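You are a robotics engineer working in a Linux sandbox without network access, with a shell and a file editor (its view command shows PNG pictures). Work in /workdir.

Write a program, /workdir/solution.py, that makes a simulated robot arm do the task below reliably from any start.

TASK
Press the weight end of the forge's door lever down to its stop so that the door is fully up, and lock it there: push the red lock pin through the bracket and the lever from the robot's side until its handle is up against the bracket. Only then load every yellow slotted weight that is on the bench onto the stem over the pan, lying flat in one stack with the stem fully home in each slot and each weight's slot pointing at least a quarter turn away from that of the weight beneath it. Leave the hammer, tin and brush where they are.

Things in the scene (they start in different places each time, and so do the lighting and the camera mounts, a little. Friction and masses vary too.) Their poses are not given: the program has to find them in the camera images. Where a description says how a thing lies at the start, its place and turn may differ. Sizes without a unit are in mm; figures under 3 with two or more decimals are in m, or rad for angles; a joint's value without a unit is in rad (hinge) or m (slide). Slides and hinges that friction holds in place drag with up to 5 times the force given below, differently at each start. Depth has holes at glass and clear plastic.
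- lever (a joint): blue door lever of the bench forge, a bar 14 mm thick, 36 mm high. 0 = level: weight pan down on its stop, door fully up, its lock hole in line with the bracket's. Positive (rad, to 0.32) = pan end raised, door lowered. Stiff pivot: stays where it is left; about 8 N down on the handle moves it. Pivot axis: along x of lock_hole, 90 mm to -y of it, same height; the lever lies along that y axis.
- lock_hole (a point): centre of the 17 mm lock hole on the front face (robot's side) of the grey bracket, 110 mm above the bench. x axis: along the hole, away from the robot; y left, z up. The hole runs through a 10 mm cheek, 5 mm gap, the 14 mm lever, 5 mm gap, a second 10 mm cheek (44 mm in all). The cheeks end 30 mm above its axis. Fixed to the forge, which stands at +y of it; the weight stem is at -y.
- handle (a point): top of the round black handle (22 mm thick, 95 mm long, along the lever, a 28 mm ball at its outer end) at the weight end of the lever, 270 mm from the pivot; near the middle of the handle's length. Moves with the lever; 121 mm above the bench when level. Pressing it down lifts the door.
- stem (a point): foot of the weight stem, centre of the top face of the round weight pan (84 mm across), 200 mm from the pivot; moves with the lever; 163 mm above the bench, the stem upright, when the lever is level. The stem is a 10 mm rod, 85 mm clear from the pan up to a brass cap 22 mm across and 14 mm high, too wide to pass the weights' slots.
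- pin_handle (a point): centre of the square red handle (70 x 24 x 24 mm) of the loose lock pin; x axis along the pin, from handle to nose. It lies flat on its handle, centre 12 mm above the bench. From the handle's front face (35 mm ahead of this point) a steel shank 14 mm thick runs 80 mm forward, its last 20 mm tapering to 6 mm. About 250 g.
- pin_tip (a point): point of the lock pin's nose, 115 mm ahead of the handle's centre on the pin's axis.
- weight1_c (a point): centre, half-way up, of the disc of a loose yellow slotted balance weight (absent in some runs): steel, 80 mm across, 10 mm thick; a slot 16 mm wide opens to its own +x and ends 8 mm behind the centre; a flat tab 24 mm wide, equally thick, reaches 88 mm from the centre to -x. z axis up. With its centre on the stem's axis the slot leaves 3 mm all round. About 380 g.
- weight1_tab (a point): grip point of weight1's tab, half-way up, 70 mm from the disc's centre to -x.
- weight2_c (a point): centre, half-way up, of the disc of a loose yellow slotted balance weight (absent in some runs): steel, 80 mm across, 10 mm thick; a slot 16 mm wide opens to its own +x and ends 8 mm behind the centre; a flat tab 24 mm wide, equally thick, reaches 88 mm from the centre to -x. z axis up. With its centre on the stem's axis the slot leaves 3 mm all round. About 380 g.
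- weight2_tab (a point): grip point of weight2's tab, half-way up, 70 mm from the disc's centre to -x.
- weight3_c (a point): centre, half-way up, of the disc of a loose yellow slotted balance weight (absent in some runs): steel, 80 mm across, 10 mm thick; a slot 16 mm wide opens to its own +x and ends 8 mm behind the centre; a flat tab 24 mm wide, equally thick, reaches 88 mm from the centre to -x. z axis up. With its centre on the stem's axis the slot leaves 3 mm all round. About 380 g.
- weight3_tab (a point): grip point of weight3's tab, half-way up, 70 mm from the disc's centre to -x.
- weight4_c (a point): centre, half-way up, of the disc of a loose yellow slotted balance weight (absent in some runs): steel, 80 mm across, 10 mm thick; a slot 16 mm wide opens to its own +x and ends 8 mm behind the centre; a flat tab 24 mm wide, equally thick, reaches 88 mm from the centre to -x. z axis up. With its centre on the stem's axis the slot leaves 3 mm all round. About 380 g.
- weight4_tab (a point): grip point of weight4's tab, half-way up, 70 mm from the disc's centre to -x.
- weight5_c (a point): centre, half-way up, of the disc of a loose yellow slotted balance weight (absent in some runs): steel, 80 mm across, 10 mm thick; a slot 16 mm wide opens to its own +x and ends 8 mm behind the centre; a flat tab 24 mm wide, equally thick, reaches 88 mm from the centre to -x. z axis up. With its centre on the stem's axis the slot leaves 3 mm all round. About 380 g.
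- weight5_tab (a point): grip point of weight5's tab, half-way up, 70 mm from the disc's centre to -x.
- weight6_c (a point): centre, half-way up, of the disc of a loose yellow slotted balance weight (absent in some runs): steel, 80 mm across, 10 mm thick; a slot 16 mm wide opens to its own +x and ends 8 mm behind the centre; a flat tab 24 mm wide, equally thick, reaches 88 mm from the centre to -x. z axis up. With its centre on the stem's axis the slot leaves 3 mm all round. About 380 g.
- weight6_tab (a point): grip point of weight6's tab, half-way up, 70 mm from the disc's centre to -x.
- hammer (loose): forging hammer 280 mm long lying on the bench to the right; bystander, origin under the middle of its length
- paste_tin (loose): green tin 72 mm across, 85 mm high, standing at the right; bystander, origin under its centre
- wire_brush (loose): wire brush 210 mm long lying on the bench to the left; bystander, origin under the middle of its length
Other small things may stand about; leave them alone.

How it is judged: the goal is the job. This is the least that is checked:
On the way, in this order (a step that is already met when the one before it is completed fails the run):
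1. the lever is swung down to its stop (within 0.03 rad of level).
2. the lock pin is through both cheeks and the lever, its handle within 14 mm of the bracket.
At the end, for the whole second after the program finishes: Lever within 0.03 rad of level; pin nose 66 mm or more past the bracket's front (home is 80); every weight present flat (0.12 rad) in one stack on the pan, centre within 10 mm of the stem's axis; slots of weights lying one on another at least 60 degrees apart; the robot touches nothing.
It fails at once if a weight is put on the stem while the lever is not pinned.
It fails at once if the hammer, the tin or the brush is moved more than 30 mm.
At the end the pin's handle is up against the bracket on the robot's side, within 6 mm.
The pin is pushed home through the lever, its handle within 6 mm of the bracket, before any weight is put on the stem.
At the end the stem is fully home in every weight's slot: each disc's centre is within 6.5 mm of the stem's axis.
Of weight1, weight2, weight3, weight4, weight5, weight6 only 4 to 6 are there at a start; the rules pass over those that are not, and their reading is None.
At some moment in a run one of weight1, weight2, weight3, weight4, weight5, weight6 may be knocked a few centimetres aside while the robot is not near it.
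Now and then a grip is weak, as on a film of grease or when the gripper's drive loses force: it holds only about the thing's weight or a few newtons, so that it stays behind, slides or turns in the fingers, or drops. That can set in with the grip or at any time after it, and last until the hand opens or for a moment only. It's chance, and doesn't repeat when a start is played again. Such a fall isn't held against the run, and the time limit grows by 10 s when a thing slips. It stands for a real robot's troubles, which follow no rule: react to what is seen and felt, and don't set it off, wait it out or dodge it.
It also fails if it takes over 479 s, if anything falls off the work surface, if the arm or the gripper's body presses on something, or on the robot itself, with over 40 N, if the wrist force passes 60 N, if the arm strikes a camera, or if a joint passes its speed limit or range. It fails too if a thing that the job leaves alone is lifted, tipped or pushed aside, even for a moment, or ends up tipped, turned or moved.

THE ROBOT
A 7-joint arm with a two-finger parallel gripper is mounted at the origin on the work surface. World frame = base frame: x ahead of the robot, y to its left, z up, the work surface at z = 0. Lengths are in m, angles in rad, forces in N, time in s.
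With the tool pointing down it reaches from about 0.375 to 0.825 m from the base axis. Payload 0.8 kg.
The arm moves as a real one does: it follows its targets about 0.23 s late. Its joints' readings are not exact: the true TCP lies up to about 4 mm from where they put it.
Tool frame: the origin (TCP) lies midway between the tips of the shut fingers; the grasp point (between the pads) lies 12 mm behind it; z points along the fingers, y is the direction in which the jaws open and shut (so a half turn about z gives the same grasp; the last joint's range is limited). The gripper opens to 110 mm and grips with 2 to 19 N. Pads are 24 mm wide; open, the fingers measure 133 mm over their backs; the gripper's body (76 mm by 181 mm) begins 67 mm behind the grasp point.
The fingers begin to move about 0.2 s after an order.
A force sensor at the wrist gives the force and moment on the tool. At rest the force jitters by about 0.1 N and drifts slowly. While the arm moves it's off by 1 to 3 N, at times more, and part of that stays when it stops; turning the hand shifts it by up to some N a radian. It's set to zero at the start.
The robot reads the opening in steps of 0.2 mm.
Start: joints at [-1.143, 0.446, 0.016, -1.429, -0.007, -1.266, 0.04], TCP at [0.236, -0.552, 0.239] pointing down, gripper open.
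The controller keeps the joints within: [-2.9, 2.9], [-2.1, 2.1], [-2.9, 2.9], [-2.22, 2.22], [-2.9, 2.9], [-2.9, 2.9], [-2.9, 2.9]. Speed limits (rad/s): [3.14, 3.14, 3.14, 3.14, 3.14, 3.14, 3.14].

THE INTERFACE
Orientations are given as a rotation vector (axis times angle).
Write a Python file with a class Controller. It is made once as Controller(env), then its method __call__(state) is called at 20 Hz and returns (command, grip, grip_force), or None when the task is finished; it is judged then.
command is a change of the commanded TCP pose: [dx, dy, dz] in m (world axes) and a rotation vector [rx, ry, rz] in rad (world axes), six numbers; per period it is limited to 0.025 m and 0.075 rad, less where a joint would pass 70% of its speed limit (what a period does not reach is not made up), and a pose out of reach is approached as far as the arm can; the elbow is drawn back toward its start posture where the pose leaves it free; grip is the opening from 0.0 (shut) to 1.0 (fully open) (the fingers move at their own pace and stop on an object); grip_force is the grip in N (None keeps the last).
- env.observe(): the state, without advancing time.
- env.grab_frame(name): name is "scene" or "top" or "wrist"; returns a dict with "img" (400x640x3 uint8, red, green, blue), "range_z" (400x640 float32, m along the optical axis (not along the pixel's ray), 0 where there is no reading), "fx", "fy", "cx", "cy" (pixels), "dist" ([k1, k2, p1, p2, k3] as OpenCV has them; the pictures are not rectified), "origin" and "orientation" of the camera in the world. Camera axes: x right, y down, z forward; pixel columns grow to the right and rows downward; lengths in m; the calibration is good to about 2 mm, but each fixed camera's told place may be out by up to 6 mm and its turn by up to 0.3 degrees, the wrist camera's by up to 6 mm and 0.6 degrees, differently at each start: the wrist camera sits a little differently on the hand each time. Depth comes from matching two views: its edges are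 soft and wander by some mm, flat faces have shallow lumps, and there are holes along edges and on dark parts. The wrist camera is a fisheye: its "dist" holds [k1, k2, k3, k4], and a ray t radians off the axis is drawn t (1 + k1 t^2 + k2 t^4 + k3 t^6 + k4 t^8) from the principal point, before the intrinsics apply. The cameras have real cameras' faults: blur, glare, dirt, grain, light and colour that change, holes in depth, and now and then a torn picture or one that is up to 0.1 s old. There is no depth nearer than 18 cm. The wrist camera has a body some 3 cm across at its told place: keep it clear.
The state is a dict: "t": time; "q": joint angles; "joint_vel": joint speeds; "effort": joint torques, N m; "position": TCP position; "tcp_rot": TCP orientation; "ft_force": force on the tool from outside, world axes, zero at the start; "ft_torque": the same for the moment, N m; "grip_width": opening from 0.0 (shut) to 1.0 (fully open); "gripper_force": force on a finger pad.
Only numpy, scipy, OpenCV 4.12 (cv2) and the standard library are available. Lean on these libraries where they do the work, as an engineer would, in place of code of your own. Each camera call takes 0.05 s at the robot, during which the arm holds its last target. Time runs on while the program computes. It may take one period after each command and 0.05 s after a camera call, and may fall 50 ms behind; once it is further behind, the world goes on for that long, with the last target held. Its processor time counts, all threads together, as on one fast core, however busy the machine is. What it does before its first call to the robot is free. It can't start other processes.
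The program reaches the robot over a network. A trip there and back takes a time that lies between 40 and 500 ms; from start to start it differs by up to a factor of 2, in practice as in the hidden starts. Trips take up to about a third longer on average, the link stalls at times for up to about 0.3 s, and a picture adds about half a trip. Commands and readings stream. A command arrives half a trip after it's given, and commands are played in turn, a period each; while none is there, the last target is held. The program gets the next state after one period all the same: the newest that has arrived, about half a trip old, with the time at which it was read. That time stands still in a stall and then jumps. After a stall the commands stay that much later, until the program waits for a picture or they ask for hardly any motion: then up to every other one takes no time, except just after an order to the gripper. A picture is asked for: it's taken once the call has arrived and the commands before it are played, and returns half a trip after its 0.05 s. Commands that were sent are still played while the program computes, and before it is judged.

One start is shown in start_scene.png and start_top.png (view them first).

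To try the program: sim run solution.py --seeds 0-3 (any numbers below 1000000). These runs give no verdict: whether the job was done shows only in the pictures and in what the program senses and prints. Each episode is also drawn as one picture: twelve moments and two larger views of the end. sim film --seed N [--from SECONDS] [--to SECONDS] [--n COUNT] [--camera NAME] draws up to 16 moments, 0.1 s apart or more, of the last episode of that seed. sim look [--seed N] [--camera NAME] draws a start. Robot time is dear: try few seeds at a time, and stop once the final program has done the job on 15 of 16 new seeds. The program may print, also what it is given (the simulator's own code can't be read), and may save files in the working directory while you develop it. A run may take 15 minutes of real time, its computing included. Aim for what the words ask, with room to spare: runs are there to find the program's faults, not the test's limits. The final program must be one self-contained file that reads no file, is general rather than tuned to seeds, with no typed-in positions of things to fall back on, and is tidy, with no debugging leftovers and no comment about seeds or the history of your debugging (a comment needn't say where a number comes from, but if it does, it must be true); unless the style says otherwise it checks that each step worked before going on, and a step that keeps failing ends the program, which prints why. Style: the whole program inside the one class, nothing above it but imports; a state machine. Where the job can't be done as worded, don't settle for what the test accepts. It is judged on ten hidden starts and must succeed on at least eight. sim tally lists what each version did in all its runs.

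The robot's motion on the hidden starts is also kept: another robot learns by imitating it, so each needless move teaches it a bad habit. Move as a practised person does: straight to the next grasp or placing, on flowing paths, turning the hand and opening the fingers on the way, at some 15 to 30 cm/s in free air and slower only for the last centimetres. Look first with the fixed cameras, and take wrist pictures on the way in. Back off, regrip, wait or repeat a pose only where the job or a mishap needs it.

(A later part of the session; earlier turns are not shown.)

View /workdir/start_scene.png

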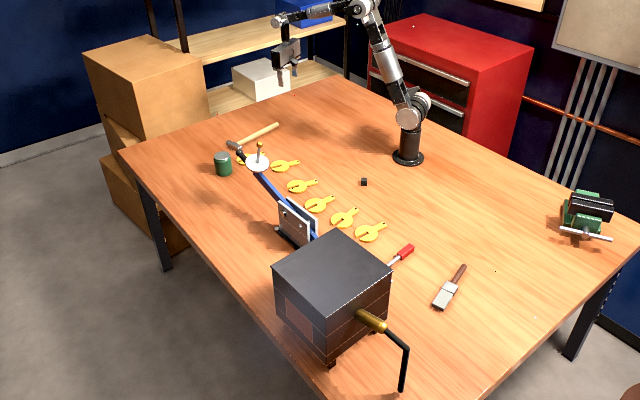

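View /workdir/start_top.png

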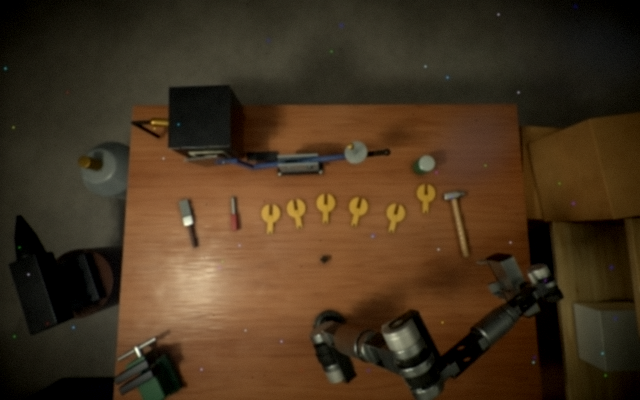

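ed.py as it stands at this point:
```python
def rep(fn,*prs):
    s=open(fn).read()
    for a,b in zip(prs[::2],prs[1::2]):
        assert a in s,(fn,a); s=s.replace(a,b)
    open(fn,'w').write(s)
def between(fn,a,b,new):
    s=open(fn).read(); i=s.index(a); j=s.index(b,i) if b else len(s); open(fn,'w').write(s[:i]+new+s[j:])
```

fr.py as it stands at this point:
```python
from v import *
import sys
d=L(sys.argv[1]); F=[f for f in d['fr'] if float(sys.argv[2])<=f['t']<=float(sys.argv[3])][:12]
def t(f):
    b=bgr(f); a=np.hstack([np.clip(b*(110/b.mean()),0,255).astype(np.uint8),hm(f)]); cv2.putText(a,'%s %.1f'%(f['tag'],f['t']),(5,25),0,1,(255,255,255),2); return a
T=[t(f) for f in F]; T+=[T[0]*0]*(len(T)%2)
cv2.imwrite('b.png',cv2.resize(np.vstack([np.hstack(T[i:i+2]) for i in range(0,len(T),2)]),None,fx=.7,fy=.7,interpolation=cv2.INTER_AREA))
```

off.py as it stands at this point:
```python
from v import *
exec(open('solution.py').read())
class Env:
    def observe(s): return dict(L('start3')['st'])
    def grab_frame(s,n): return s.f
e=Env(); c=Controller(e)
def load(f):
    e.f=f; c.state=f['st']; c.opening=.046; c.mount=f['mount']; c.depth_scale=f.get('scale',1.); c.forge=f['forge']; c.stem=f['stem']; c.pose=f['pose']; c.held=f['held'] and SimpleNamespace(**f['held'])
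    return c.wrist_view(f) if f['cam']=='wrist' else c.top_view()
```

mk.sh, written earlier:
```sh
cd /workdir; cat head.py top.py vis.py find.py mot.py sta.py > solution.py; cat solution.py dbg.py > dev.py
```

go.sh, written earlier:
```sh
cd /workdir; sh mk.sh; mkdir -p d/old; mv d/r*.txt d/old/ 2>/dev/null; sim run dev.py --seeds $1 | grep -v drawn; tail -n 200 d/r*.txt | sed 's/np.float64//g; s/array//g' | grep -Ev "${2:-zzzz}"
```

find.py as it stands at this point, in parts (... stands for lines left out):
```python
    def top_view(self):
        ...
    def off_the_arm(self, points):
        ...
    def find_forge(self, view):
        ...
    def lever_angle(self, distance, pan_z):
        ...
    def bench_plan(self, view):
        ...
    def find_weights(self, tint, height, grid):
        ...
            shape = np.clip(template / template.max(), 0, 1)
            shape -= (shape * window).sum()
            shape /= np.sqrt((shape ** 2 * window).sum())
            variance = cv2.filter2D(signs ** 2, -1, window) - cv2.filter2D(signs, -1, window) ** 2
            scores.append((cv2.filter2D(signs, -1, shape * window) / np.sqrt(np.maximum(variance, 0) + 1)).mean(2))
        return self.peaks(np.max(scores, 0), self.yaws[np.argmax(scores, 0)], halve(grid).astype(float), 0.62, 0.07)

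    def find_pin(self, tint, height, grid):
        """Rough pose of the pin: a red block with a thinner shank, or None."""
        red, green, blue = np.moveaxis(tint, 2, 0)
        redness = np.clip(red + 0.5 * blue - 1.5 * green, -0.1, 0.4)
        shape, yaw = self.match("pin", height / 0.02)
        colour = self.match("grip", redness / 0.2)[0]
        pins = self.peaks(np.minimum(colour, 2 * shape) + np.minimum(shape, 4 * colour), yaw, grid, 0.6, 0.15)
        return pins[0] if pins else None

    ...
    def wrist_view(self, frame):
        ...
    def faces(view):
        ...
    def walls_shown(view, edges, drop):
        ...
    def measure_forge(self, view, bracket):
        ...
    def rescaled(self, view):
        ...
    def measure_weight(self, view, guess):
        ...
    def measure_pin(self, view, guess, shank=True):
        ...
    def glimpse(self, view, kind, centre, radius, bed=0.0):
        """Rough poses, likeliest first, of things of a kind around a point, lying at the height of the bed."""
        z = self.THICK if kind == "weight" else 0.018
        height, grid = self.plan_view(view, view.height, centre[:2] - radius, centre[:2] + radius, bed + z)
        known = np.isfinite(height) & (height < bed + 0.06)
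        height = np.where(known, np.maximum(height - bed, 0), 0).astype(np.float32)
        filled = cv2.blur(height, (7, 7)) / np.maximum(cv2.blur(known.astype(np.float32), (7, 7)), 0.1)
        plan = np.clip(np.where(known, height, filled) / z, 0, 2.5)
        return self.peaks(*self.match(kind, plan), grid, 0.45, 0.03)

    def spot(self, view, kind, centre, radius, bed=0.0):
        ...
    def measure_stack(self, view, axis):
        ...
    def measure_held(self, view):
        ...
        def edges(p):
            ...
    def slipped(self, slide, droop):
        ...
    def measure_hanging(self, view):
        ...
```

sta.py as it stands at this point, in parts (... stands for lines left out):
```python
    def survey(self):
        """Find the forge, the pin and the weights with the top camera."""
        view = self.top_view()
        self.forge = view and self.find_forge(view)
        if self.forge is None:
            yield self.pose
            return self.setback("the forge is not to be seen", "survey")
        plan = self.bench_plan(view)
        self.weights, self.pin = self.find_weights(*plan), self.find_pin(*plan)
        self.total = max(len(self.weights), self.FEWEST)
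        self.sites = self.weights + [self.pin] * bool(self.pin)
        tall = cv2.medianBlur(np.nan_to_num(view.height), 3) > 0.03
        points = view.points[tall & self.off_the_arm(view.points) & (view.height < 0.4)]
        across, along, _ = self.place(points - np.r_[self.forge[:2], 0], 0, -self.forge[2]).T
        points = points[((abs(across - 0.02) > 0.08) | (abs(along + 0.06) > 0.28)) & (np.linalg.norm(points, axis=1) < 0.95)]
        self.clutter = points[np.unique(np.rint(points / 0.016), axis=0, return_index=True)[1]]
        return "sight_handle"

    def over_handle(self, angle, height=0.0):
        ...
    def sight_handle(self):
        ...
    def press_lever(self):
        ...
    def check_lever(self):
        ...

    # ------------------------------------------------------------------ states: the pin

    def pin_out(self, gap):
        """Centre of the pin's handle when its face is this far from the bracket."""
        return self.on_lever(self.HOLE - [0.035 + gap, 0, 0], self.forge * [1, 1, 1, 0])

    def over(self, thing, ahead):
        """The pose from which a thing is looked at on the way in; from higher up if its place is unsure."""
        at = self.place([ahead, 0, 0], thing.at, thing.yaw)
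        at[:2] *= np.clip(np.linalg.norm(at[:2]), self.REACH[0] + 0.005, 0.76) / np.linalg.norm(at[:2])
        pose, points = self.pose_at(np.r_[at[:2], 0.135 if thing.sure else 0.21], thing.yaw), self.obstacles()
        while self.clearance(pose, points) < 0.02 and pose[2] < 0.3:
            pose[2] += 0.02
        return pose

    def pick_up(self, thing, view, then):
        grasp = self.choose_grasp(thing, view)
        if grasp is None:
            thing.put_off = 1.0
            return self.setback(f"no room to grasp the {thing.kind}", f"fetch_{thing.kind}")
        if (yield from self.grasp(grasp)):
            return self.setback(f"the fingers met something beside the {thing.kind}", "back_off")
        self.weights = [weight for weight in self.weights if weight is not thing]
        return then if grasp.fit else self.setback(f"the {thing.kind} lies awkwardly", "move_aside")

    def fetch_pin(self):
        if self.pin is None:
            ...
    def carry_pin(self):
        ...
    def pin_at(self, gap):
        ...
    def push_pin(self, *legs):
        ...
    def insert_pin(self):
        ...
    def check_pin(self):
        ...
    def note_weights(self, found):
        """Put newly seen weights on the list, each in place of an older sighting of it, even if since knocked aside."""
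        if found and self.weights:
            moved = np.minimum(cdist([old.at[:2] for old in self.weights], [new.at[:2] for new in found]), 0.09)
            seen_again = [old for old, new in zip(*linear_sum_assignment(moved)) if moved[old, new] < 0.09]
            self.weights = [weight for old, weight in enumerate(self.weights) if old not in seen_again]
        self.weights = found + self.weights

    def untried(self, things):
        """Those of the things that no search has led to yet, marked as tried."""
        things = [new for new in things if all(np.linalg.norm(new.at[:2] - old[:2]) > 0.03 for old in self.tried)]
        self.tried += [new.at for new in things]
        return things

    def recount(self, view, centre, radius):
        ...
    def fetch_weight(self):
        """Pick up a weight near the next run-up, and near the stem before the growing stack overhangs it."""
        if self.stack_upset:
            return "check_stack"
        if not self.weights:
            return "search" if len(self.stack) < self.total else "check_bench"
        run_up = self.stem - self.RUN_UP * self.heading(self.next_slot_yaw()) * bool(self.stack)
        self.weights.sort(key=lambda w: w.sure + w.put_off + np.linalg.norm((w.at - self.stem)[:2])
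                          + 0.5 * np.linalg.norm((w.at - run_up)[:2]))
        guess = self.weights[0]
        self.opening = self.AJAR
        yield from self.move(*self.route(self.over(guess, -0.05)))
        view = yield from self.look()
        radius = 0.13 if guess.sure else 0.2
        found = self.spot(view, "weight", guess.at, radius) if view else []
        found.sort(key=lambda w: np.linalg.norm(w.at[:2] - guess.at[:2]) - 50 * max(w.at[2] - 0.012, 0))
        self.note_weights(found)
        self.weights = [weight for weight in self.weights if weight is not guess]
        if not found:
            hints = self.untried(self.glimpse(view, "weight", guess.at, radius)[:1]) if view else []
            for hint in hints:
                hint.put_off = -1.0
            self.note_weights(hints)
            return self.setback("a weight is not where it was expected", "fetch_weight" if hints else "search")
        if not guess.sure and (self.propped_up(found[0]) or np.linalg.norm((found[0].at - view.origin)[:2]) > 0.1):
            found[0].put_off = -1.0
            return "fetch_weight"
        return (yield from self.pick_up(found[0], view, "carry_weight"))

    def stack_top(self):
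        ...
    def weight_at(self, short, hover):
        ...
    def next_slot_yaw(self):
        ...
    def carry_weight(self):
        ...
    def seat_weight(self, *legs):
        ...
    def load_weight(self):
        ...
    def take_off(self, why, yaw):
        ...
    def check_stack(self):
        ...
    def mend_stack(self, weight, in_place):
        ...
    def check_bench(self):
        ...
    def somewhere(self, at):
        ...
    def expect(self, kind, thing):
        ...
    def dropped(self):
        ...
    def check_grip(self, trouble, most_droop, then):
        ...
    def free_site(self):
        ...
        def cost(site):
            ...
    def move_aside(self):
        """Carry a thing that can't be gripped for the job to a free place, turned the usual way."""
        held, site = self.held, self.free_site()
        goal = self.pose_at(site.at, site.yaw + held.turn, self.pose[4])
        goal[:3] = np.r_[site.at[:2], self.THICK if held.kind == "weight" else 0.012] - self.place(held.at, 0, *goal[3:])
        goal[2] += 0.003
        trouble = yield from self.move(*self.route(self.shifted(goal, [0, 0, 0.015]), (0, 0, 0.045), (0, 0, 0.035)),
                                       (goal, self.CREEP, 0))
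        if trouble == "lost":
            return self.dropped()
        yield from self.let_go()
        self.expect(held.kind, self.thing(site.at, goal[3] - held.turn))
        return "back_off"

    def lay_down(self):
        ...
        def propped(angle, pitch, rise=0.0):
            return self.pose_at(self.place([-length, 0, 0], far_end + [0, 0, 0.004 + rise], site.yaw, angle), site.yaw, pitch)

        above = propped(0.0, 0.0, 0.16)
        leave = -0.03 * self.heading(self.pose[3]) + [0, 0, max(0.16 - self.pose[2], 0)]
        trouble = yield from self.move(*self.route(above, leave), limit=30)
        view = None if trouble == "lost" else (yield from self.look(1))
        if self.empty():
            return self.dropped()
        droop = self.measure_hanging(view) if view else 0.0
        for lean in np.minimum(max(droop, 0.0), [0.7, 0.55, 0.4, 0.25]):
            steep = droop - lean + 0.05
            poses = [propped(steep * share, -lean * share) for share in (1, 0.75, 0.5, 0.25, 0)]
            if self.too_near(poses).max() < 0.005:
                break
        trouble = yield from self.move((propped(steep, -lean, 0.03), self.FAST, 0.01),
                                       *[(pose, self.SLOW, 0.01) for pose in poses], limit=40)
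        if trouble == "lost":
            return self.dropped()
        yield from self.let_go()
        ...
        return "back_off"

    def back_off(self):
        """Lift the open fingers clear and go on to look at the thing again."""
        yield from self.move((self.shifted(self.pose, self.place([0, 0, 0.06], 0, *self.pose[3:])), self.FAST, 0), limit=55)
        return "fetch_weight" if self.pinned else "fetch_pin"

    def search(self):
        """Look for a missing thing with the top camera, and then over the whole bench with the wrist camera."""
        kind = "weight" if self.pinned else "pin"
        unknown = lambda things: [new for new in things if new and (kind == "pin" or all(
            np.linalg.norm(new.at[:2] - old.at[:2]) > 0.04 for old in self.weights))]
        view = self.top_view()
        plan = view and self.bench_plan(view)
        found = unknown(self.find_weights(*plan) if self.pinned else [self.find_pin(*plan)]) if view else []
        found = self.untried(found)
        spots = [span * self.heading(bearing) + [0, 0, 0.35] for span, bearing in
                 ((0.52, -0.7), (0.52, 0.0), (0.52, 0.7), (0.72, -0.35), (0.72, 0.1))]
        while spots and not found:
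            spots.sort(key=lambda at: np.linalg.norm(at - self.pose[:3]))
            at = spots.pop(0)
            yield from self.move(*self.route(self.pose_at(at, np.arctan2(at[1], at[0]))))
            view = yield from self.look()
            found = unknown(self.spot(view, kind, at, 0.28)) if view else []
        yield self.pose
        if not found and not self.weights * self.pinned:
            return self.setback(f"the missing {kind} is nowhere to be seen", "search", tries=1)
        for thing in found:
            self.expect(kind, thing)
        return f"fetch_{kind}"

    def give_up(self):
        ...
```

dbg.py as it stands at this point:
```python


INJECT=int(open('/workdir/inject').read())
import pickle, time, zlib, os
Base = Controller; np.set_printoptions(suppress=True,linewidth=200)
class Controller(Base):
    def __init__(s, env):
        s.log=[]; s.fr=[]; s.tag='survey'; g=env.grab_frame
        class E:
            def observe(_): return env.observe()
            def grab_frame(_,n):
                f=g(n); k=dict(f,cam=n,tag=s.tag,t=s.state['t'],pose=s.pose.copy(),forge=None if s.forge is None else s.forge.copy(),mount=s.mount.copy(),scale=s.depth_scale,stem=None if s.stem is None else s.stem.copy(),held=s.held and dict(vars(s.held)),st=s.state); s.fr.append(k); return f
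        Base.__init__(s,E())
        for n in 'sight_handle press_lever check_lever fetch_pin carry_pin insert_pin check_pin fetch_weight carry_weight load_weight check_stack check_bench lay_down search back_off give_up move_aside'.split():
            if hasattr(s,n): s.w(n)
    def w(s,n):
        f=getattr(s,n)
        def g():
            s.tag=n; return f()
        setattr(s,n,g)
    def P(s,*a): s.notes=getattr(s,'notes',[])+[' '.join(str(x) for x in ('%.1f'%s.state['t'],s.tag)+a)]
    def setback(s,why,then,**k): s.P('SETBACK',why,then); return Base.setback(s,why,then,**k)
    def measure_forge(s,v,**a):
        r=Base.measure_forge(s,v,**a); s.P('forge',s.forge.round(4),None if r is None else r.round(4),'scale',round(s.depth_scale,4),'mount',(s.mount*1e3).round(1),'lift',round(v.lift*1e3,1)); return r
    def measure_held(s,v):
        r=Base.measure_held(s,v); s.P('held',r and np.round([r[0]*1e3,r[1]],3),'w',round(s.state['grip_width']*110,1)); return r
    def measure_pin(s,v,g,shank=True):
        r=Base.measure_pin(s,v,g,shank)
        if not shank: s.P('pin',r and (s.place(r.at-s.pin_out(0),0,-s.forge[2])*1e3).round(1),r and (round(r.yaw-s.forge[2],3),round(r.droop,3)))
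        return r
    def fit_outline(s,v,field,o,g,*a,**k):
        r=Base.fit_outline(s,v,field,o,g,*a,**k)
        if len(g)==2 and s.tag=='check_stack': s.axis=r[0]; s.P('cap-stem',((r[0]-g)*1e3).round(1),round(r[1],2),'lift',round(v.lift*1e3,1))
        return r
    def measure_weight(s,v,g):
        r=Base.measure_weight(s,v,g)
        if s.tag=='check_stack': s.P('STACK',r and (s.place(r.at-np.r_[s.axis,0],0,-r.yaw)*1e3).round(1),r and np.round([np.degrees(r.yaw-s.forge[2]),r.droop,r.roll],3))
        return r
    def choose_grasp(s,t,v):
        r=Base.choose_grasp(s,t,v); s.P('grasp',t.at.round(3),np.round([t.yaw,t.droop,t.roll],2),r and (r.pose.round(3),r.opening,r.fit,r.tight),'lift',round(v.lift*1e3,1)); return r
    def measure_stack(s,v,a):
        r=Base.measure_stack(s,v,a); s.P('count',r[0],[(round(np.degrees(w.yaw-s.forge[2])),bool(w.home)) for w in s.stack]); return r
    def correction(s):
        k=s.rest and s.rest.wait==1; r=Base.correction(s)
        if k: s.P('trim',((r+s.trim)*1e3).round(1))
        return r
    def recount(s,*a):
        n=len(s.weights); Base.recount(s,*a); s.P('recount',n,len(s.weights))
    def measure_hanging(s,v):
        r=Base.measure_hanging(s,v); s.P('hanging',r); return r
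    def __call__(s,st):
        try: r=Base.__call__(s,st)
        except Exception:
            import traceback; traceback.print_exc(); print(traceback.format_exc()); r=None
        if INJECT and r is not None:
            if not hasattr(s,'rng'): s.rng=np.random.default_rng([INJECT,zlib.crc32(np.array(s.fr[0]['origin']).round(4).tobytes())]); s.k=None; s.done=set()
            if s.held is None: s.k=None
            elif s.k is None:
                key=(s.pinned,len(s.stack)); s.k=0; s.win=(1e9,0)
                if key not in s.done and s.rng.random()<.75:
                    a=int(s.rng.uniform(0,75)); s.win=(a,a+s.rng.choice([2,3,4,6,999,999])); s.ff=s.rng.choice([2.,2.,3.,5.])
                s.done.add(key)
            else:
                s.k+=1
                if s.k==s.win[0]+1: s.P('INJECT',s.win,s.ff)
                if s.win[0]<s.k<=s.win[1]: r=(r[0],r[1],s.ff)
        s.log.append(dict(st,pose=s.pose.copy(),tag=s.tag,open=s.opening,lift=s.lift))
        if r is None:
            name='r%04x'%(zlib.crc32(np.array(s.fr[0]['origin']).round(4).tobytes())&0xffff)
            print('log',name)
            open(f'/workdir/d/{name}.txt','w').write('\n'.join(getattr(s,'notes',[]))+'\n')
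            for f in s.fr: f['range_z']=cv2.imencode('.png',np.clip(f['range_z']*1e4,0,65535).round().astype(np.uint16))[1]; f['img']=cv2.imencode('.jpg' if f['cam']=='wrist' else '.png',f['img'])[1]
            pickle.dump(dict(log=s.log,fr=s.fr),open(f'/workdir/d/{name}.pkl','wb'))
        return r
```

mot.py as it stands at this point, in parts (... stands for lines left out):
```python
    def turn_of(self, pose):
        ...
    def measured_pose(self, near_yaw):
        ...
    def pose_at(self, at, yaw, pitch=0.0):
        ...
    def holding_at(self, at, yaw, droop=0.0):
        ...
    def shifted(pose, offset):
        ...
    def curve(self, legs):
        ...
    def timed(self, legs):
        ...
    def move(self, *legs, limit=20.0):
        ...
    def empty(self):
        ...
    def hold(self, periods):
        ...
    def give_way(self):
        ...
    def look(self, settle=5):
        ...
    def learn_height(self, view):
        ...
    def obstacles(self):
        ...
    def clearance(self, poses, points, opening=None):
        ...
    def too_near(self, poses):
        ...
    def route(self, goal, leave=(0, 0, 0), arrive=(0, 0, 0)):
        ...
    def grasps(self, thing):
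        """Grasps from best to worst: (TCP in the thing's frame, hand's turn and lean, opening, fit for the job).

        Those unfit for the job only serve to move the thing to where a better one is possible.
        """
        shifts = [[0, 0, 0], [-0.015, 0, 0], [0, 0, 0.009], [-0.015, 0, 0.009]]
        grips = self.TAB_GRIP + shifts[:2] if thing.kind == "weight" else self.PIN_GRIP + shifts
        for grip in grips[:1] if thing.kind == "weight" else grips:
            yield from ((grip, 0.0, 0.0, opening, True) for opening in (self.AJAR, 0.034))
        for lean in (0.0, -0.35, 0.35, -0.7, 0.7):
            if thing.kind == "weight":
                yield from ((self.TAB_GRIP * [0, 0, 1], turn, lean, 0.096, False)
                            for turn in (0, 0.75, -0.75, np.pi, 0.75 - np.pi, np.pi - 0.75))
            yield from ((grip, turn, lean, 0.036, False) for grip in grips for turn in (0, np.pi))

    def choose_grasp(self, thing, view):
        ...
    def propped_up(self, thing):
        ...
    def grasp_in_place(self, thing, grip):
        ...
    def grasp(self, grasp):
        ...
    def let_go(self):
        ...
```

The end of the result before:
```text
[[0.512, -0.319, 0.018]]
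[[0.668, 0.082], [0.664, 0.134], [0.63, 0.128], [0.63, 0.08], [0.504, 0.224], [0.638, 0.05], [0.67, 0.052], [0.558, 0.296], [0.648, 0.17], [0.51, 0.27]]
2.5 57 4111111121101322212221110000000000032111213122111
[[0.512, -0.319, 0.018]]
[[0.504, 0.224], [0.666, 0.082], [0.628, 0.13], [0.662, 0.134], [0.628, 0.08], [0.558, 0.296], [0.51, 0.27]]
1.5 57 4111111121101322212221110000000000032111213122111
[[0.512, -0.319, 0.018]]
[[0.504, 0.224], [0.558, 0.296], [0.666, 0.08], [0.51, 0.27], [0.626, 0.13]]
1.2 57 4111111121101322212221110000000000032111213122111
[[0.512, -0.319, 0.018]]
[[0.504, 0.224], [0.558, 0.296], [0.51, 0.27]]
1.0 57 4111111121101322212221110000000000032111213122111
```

```bash
cd /workdir && python3 - <<'E'
from ed import *
rep('find.py','/ z, 0, 2.5)','/ z, 0, 1.2)')
between('sta.py','        radius = 0.13 if guess.sure','        if not guess.sure and (self.propped','''        radius = 0.11 if guess.sure else 0.2
        found = self.spot(view, "weight", guess.at, radius) if view else []
        self.note_weights(found)
        self.weights = [weight for weight in self.weights if weight is not guess]
        off = lambda weight: np.linalg.norm(weight.at[:2] - guess.at[:2])
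        found = sorted((w for w in found if off(w) < 0.095 or not guess.sure),
                       key=lambda w: off(w) - 50 * max(w.at[2] - 0.012, 0))
        if not found:
            hints = self.untried(self.unlisted(self.glimpse(view, "weight", guess.at, radius))[:1]) if view else []
            for hint in hints:
                hint.put_off = -1.0
            self.weights += hints
            return self.setback("a weight is not where it was expected", "fetch_weight" if hints else "search")
''')
rep('sta.py','    def untried(self','''    def unlisted(self, things):
        """Those of the things that lie clear of every weight on the list."""
        return [new for new in things if all(np.linalg.norm(new.at[:2] - old.at[:2]) > 0.05 for old in self.weights)]

    def untried(self''')
between('sta.py','    def search(self)','        spots = [','''    def search(self):
        """Look for a missing thing with the top camera, and then over the whole bench with the wrist camera."""
        kind = "weight" if self.pinned else "pin"
        view = self.top_view()
        find = self.find_weights if self.pinned else self.find_pins
        found = self.untried(self.unlisted(find(*self.bench_plan(view)))) if view else []
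''')
rep('sta.py','''            found = unknown(self.spot(view, kind, at, 0.28)) if view else []
''','''            found = self.spot(view, kind, at, 0.28) if view else []
            found = self.unlisted(found) if self.pinned else found
''')
rep('sta.py','''        if not found and not self.weights * self.pinned:''','''        if not found and not (self.pinned and self.weights):''')
rep('sta.py','''        self.weights, self.pin = self.find_weights(*plan), self.find_pin(*plan)
''','''        self.weights, pins = self.find_weights(*plan), self.find_pins(*plan)
        self.pin = pins[0] if pins else None
''')
rep('sta.py','self.sites = self.weights + [self.pin] * bool(self.pin)','self.sites = self.weights + pins')
rep('find.py','def find_pin(','def find_pins(')
rep('find.py','Rough pose of the pin: a red block with a thinner shank, or None.','Rough pose of the pin, a red block with a thinner shank, in a list that is empty if it is not seen.')
rep('find.py','''        pins = self.peaks(np.minimum(colour, 2 * shape) + np.minimum(shape, 4 * colour), yaw, grid, 0.6, 0.15)
        return pins[0] if pins else None''','''        return self.peaks(np.minimum(colour, 2 * shape) + np.minimum(shape, 4 * colour), yaw, grid, 0.6, 0.15)[:1]''')
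# force pin faults in the next injected runs
rep('dbg.py','''                s.done.add(key)''','''                if key not in s.done and INJECT==2 and not s.pinned:
                    a=int(s.rng.uniform(0,60)); s.win=(a,a+s.rng.choice([6,999,999])); s.ff=0.
                s.done.add(key)''')
rep('dbg.py','''if s.win[0]<s.k<=s.win[1]: r=(r[0],r[1],s.ff)''','''if s.win[0]<s.k<=s.win[1]: r=(r[0],r[1],s.ff) if s.ff else (r[0],.235,2.)''')
E
echo 2 > inject; sh go.sh 8,10,11,12 'cap-stem|forge|trim|recount|count|STACK'
```

```text
seed 8: ran (197.66 s, 12.59 s of it while the program computed)
  peaks (forces smoothed over 0.04 s; joint_speed as a share of its limit): {'wrist_N': 19.65, 'joint_speed': 0.41}
  printed:
    20.1 s: the pin does not sit right in the fingers
    25.8 s: the pin is not where it was expected
    46.1 s: a weight has fallen off the stack
    88.5 s: the weight slipped out
    118.3 s: a weight is not where it was expected
    133.8 s: a weight is not where it was expected
    149.2 s: a weight is not where it was expected
    164.6 s: a weight is not where it was expected
    179.8 s: a weight is not where it was expected
    Giving up: a weight is not where it was expected, 6 times.
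    log rbe23
seed 10: ran (142.11 s, 4.93 s of it while the program computed)
  peaks (forces smoothed over 0.04 s; joint_speed as a share of its limit): {'wrist_N': 22.01, 'joint_speed': 0.65}
  printed:
    19.6 s: the pin slipped out
    40.4 s: the weight does not sit right in the fingers
    76.4 s: the weight does not sit right in the fingers
    81.6 s: the weight slipped out
    111.2 s: the weight slipped out
    123.4 s: the weight does not sit right in the fingers
    Done: lever pinned, 5 weights on the stem.
    log rd461
seed 11: ran (106.53 s, 4.61 s of it while the program computed)
  peaks (forces smoothed over 0.04 s; joint_speed as a share of its limit): {'wrist_N': 20.97, 'joint_speed': 0.45}
  printed:
    19.7 s: the pin does not sit right in the fingers
    25.5 s: the pin is not where it was expected
    34.4 s: the pin lies awkwardly
    Done: lever pinned, 5 weights on the stem.
    log r301d
seed 12: stopped at 41.45 s: the force at the wrist passed 60 N (41.45 s, 2.77 s of it while the program computed)
  peaks (forces smoothed over 0.04 s; joint_speed as a share of its limit): {'wrist_N': 60.11, 'joint_speed': 0.42}
  printed:
    20.5 s: the pin slipped out
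    38.3 s: the weight lies awkwardly
4 run
==> d/r301d.txt <==
14.8 fetch_pin grasp [0.411 0.372 0.012] [ 0.46 -0.    0.  ] (([ 0.422,  0.377,  0.003,  0.464, -0.002]), 0.046, True, np.False_) lift -2.1
18.4 carry_pin INJECT (21, np.int64(1020)) 0.0
19.7 carry_pin held None w 25.9
19.7 carry_pin SETBACK the pin does not sit right in the fingers lay_down
21.6 lay_down hanging 0.0
25.5 fetch_pin SETBACK the pin is not where it was expected search
28.6 fetch_pin grasp [0.467 0.189 0.012] [ 0.9 -0.   0. ] (([ 0.475,  0.198,  0.016,  0.901, -0.352]), 0.036, False, np.True_) lift -2.1
34.4 fetch_pin SETBACK the pin lies awkwardly move_aside
38.6 fetch_pin grasp [0.406 0.37  0.012] [ 0.52 -0.    0.  ] (([ 0.416,  0.376,  0.003,  0.521, -0.002]), 0.046, True, np.False_) lift -2.2
43.5 carry_pin held [-0.954 -0.058] w 24.1
47.2 check_pin pin [ 2.1  0.3 -4.4] ((0.002), (-0.079))
50.3 fetch_weight grasp [ 0.545 -0.293  0.01 ] [ 0.09 -0.    0.  ] (([ 0.492, -0.298,  0.001,  0.087, -0.   ]), 0.046, True, np.False_) lift -2.2
54.7 carry_weight held [-0.164 -0.006] w 23.9
56.4 load_weight INJECT (64, np.int64(1063)) 3.0
60.7 fetch_weight grasp [0.497 0.03  0.01 ] [ 0.21 -0.    0.  ] (([ 0.445,  0.018,  0.001,  0.213, -0.001]), 0.046, True, np.False_) lift -2.0
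65.5 carry_weight held [ 0.368 -0.002] w 23.9
71.4 fetch_weight grasp [ 0.448 -0.209  0.01 ] [-0.15  0.   -0.  ] (([ 0.396, -0.201,  0.001, -0.153,  0.001]), 0.046, True, np.False_) lift -2.0
76.1 carry_weight held [ 0.393 -0.001] w 23.9
77.9 load_weight INJECT (73, np.int64(75)) 2.0
82.4 fetch_weight grasp [0.534 0.173 0.01 ] [ 0.39 -0.    0.  ] (([ 0.485,  0.153,  0.001,  0.393, -0.001]), 0.046, True, np.False_) lift -2.1
87.7 carry_weight held [ 0.729 -0.014] w 23.9
89.0 load_weight INJECT (73, np.int64(1072)) 2.0
94.2 fetch_weight grasp [ 0.522 -0.457  0.01 ] [-0.22  0.   -0.  ] (([ 0.471, -0.445,  0.001, -0.221,  0.001]), 0.046, True, np.False_) lift -2.2
99.0 carry_weight held [-0.461  0.002] w 23.9

==> d/rbe23.txt <==
15.7 fetch_pin grasp [0.419 0.415 0.012] [-0.15 -0.    0.  ] (([ 0.431,  0.413,  0.003, -0.149, -0.002]), 0.046, True, np.False_) lift -2.3
18.7 carry_pin INJECT (14, np.int64(1013)) 0.0
20.1 carry_pin held None w 25.9
20.1 carry_pin SETBACK the pin does not sit right in the fingers lay_down
21.8 lay_down hanging 0.0
25.8 fetch_pin SETBACK the pin is not where it was expected search
28.4 fetch_pin grasp [0.436 0.305 0.012] [-0.06  0.    0.  ] (([ 0.448,  0.305,  0.003, -0.056,  0.001]), 0.046, True, np.False_) lift -2.4
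32.4 carry_pin held [-1.949 -0.061] w 23.9
36.2 check_pin pin [ 1.8  0.5 -4.2] ((-0.002), (-0.078))
38.4 fetch_weight grasp [ 0.533 -0.006  0.01 ] [-0.39  0.    0.  ] (([ 0.484,  0.014,  0.001, -0.395,  0.   ]), 0.046, True, np.False_) lift -2.3
42.7 carry_weight held [ 0.458 -0.002] w 23.9
42.7 load_weight INJECT (29, np.int64(31)) 3.0
46.1 check_stack SETBACK a weight has fallen off the stack fetch_weight
50.3 fetch_weight grasp [ 0.489 -0.112  0.01 ] [ 0.07 -0.    0.  ] (([ 0.436, -0.116,  0.001,  0.065, -0.001]), 0.046, True, np.False_) lift -2.2
55.0 carry_weight held [ 0.236 -0.011] w 23.9
61.6 fetch_weight grasp [0.471 0.202 0.01 ] [-0.17  0.    0.  ] (([ 0.419,  0.211,  0.001, -0.167,  0.002]), 0.046, True, np.False_) lift -2.3
66.1 carry_weight held [ 0.569 -0.006] w 23.9
67.2 load_weight INJECT (56, np.int64(59)) 3.0
72.3 fetch_weight grasp [ 0.543 -0.229  0.01 ] [ 0.16  0.   -0.  ] (([ 0.491, -0.238,  0.001,  0.165,  0.   ]), 0.046, True, np.False_) lift -2.4
77.0 carry_weight held [ 0.396 -0.01 ] w 23.9
83.5 fetch_weight grasp [ 0.462 -0.445  0.01 ] [-0.34 -0.   -0.  ] (([ 0.412, -0.428,  0.001, -0.342, -0.   ]), 0.046, True, np.False_) lift -2.5
87.6 carry_weight INJECT (38, np.int64(1037)) 2.0
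88.5 carry_weight SETBACK the weight slipped out fetch_weight
93.6 fetch_weight grasp [0.351 0.06  0.01 ] [2.39 0.   0.  ] (([0.39 , 0.024, 0.001, 2.392, 0.001]), 0.046, True, np.False_) lift -2.1
99.9 carry_weight held [-0.182  0.007] w 23.9
118.3 fetch_weight SETBACK a weight is not where it was expected search
133.8 fetch_weight SETBACK a weight is not where it was expected search
149.2 fetch_weight SETBACK a weight is not where it was expected search
164.6 fetch_weight SETBACK a weight is not where it was expected search
179.8 fetch_weight SETBACK a weight is not where it was expected search
195.1 fetch_weight SETBACK a weight is not where it was expected search

==> d/rd461.txt <==
16.0 fetch_pin grasp [0.463 0.344 0.012] [0.27 0.   0.  ] (([0.474, 0.347, 0.003, 0.267, 0.001]), 0.046, True, np.False_) lift -2.4
19.6 carry_pin SETBACK the pin slipped out fetch_pin
23.0 fetch_pin grasp [0.461 0.342 0.012] [ 0.27 -0.    0.  ] (([ 0.473,  0.346,  0.003,  0.273, -0.001]), 0.046, True, np.False_) lift -2.5
28.7 carry_pin held [-1.143 -0.076] w 23.9
32.5 check_pin pin [ 1.3  0.3 -4.4] ((0.002), (-0.082))
35.4 fetch_weight grasp [ 0.464 -0.144  0.01 ] [ 0.14 -0.   -0.  ] (([ 0.411, -0.151,  0.001,  0.141, -0.   ]), 0.046, True, np.False_) lift -2.3
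39.1 carry_weight INJECT (25, np.int64(28)) 2.0
40.4 carry_weight held None w 23.7
40.4 carry_weight SETBACK the weight does not sit right in the fingers lay_down
42.2 lay_down hanging 1.7585446917890242
49.0 fetch_weight grasp [ 0.48 -0.14  0.01] [ 0.18  0.   -0.  ] (([ 0.428, -0.15 ,  0.001,  0.178,  0.001]), 0.046, True, np.False_) lift -2.3
54.0 carry_weight held [-0.045 -0.002] w 23.9
60.2 fetch_weight grasp [ 0.497 -0.004  0.01 ] [-0.13  0.   -0.  ] (([ 0.444,  0.002,  0.001, -0.13 ,  0.   ]), 0.046, True, np.False_) lift -2.3
65.0 carry_weight held [ 0.45  -0.001] w 23.9
71.5 fetch_weight grasp [ 0.51 -0.41  0.01] [-0.13 -0.    0.  ] (([ 0.458, -0.403,  0.001, -0.133, -0.   ]), 0.046, True, np.False_) lift -2.5
75.3 carry_weight INJECT (26, np.int64(28)) 3.0
76.4 carry_weight held None w 23.7
76.4 carry_weight SETBACK the weight does not sit right in the fingers lay_down
78.2 lay_down hanging 1.3200944027597123
81.6 lay_down SETBACK the weight slipped out fetch_weight
83.2 fetch_weight grasp [ 0.464 -0.397  0.01 ] [-0.17 -0.    0.  ] (([ 0.411, -0.388,  0.001, -0.167, -0.002]), 0.046, True, np.False_) lift -2.6
88.8 carry_weight held [0.295 0.029] w 23.7
95.4 fetch_weight grasp [0.56  0.115 0.01 ] [-0.25 -0.    0.01] (([ 0.509,  0.128,  0.001, -0.249, -0.003]), 0.046, True, np.False_) lift -2.4
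100.2 carry_weight held [ 0.619 -0.004] w 23.9
101.1 load_weight INJECT (52, np.int64(55)) 5.0
106.8 fetch_weight grasp [0.524 0.248 0.01 ] [-0.13  0.    0.  ] (([ 0.471,  0.255,  0.001, -0.133,  0.   ]), 0.046, True, np.False_) lift -2.3
110.3 carry_weight INJECT (18, np.int64(24)) 2.0
111.2 carry_weight SETBACK the weight slipped out fetch_weight
116.3 fetch_weight grasp [0.353 0.101 0.01 ] [-3.02 -0.   -0.  ] (([ 0.405,  0.107,  0.001,  3.059, -0.   ]), 0.046, True, np.False_) lift -2.2
123.4 carry_weight held [0.035 0.15 ] w 23.9
123.4 carry_weight SETBACK the weight does not sit right in the fingers lay_down
125.1 lay_down hanging 0.0
129.2 fetch_weight grasp [ 0.466 -0.403  0.01 ] [-0.17 -0.   -0.  ] (([ 0.413, -0.394,  0.001, -0.168, -0.002]), 0.046, True, np.False_) lift -2.5
134.3 carry_weight held [ 0.278 -0.013] w 23.9
```

```bash
cd /workdir && sim film --seed 12 --from 31 --to 41.5 --n 12 --camera wrist; python3 fr.py rbe23 42 47; cp b.png c.png; python3 fr.py rbe23 102 119
```

```text
picture: /workdir/pics/part_4_12.png
```

View /workdir/pics/part_4_12.png

View /workdir/b.png

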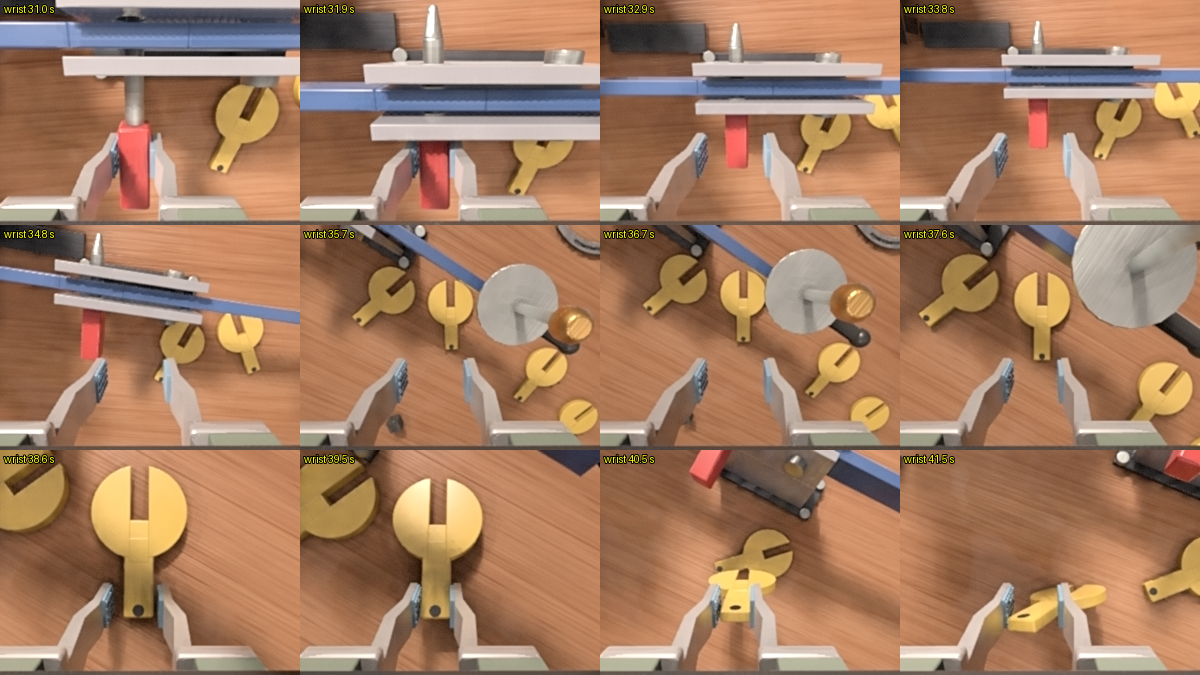

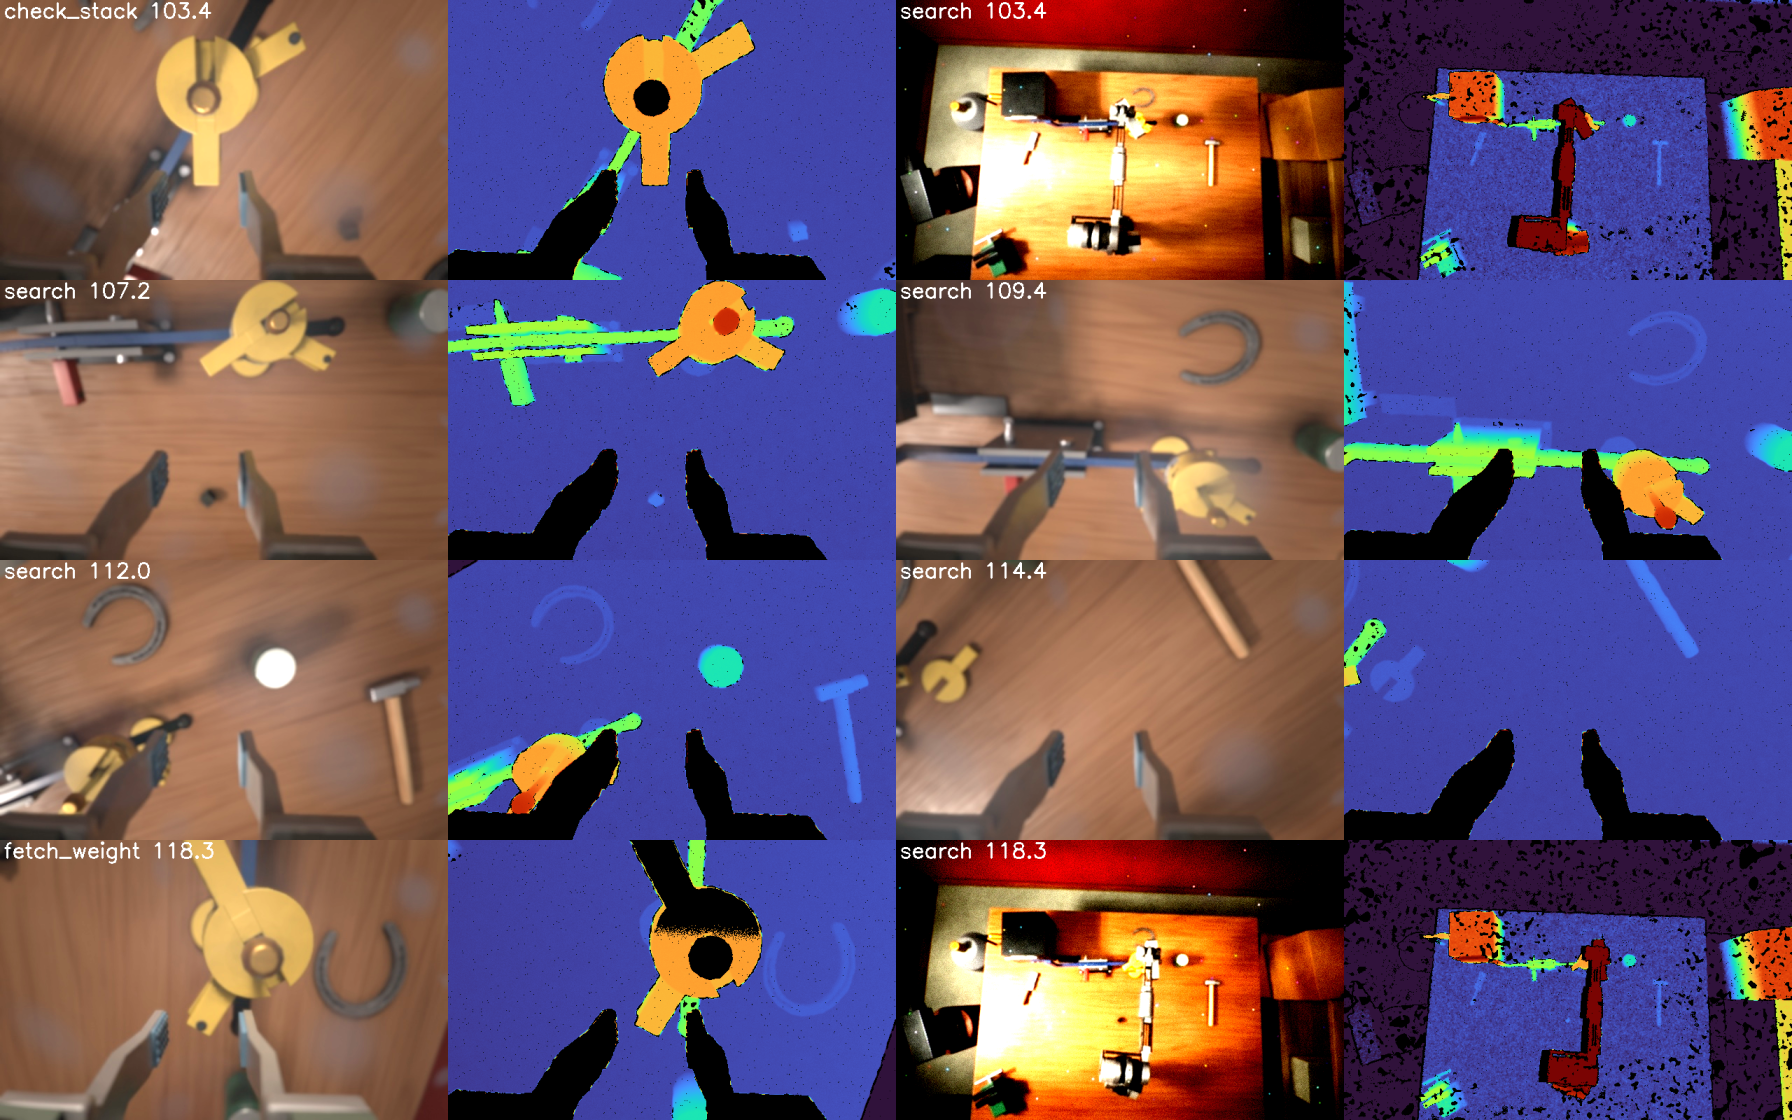

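```bash
cd /workdir && python3 - <<'E'
from ed import *
between('mot.py','        shifts = [[0, 0, 0]','    def choose_grasp','''        weight = thing.kind == "weight"
        shifts = [[0, 0, 0], [-0.015, 0, 0], [0, 0, 0.009], [-0.015, 0, 0.009]]
        grips = self.TAB_GRIP + shifts[:2] if weight else self.PIN_GRIP + shifts
        for grip, lean in [(self.TAB_GRIP, lean) for lean in (0.0, -0.1, -0.2)] if weight else [(grip, 0.0) for grip in grips]:
            yield from ((grip, 0.0, lean, opening, True) for opening in (self.AJAR, 0.034))
        for lean in (0.0, -0.35, 0.35, -0.7, 0.7):
            if weight:
                yield from ((self.TAB_GRIP * [0, 0, 1], turn, lean, 0.096, False)
                            for turn in (0, 0.75, -0.75, np.pi, 0.75 - np.pi, np.pi - 0.75))
            yield from ((grip, turn, lean, 0.036, False) for grip in grips for turn in (0, np.pi))

''')
between('sta.py','    def over(self','    def pick_up','''    def over(self, thing, ahead):
        """The pose from which a thing is looked at on the way in.

        It is higher up if the thing's place is unsure, and aslant if the lever or the stack hides it from above.
        """
        at, points = self.place([ahead, 0, 0], thing.at, thing.yaw), self.obstacles()
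        at[:2] *= np.clip(np.linalg.norm(at[:2]), self.REACH[0] + 0.005, 0.76) / np.linalg.norm(at[:2])
        pose = self.pose_at(np.r_[at[:2], 0.135 if thing.sure else 0.21], thing.yaw)
        while self.clearance(pose, points) < 0.02 and pose[2] < 0.3:
            pose[2] += 0.02
        sight = np.linspace(thing.at, self.place(self.CAMERA_AT, pose[:3], pose[3]), 40)
        if cdist(sight, points[points[:, 2] > 0.09]).min() < 0.022 and np.linalg.norm(thing.at[:2]) > 0.58:
            return self.pose_at(np.r_[thing.at[:2], 0.135] - 0.13 * self.heading(self.forge[2]), self.forge[2], -0.4)
        return pose

''')
between('sta.py','        trouble = yield from self.move(*self.route(self.shifted(goal, [0, 0, 0.015])','        if trouble == "lost":\n            return self.dropped()\n        yield from self.let_go()\n        self.expect(held.kind','''        leave = self.place([0, 0, 0.05], 0, *self.pose[3:])
        trouble = yield from self.move(*self.route(self.shifted(goal, [0, 0, 0.14]), leave))
        view = None if trouble == "lost" else (yield from self.look(1))
        if view and not held.turn and self.measure_hanging(view) > held.droop + 0.3:
            return self.setback(f"the {held.kind} does not sit right in the fingers", "lay_down")
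        trouble = yield from self.move((self.shifted(goal, [0, 0, 0.015]), 0.1, 0), (goal, self.CREEP, 0), limit=10)
''')
rep('dbg.py',"""for x in ('%.1f'%s.state['t'],s.tag)+a)]""","""for x in ('%.1f'%s.state['t'],s.tag)+a)]; open('/workdir/d/r%04x.txt'%(zlib.crc32(np.array(s.fr[0]['origin']).round(4).tobytes())&0xffff),'w').write('\\n'.join(s.notes)+'\\n')""")
E
sh mk.sh; python3 - <<'E'
from off import *
d=L('rbe23'); f=[f for f in d['fr'] if abs(f['t']-114.4)<.1 and f['cam']=='wrist'][0]; v=load(f)
W=c.spot(v,'weight',v.origin*[1,1,0],.3); w=W[0]; print(w, c.stem, c.forge)
c.clutter=np.zeros((0,3)); c.pinned=True; c.stack=[c.thing(np.r_[c.stem[:2],.173+.01*i],c.forge[2]+(-1)**i*1.05) for i in range(4)]
print(c.over(w,-.05)); g=c.choose_grasp(w,v); print(g)
import time
rng=np.random.default_rng(0); ok=0
for i in range(30):
    w=c.thing(np.r_[c.stem[:2]+rng.uniform(-.05,.05,2),.01],rng.uniform(-3.14,3.14),'weight'); vv=load(d['fr'][5]); vv.points=vv.points*0; t=time.time(); g=c.choose_grasp(w,vv)
    print((w.at-c.stem)[:2].round(3),round(w.yaw,2),g and (g.pose.round(2),g.opening,g.fit),round(time.time()-t,2))
E
```

```text
Traceback (most recent call last):
  File "<stdin>", line 3, in <module>
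IndexError: list index out of range
```

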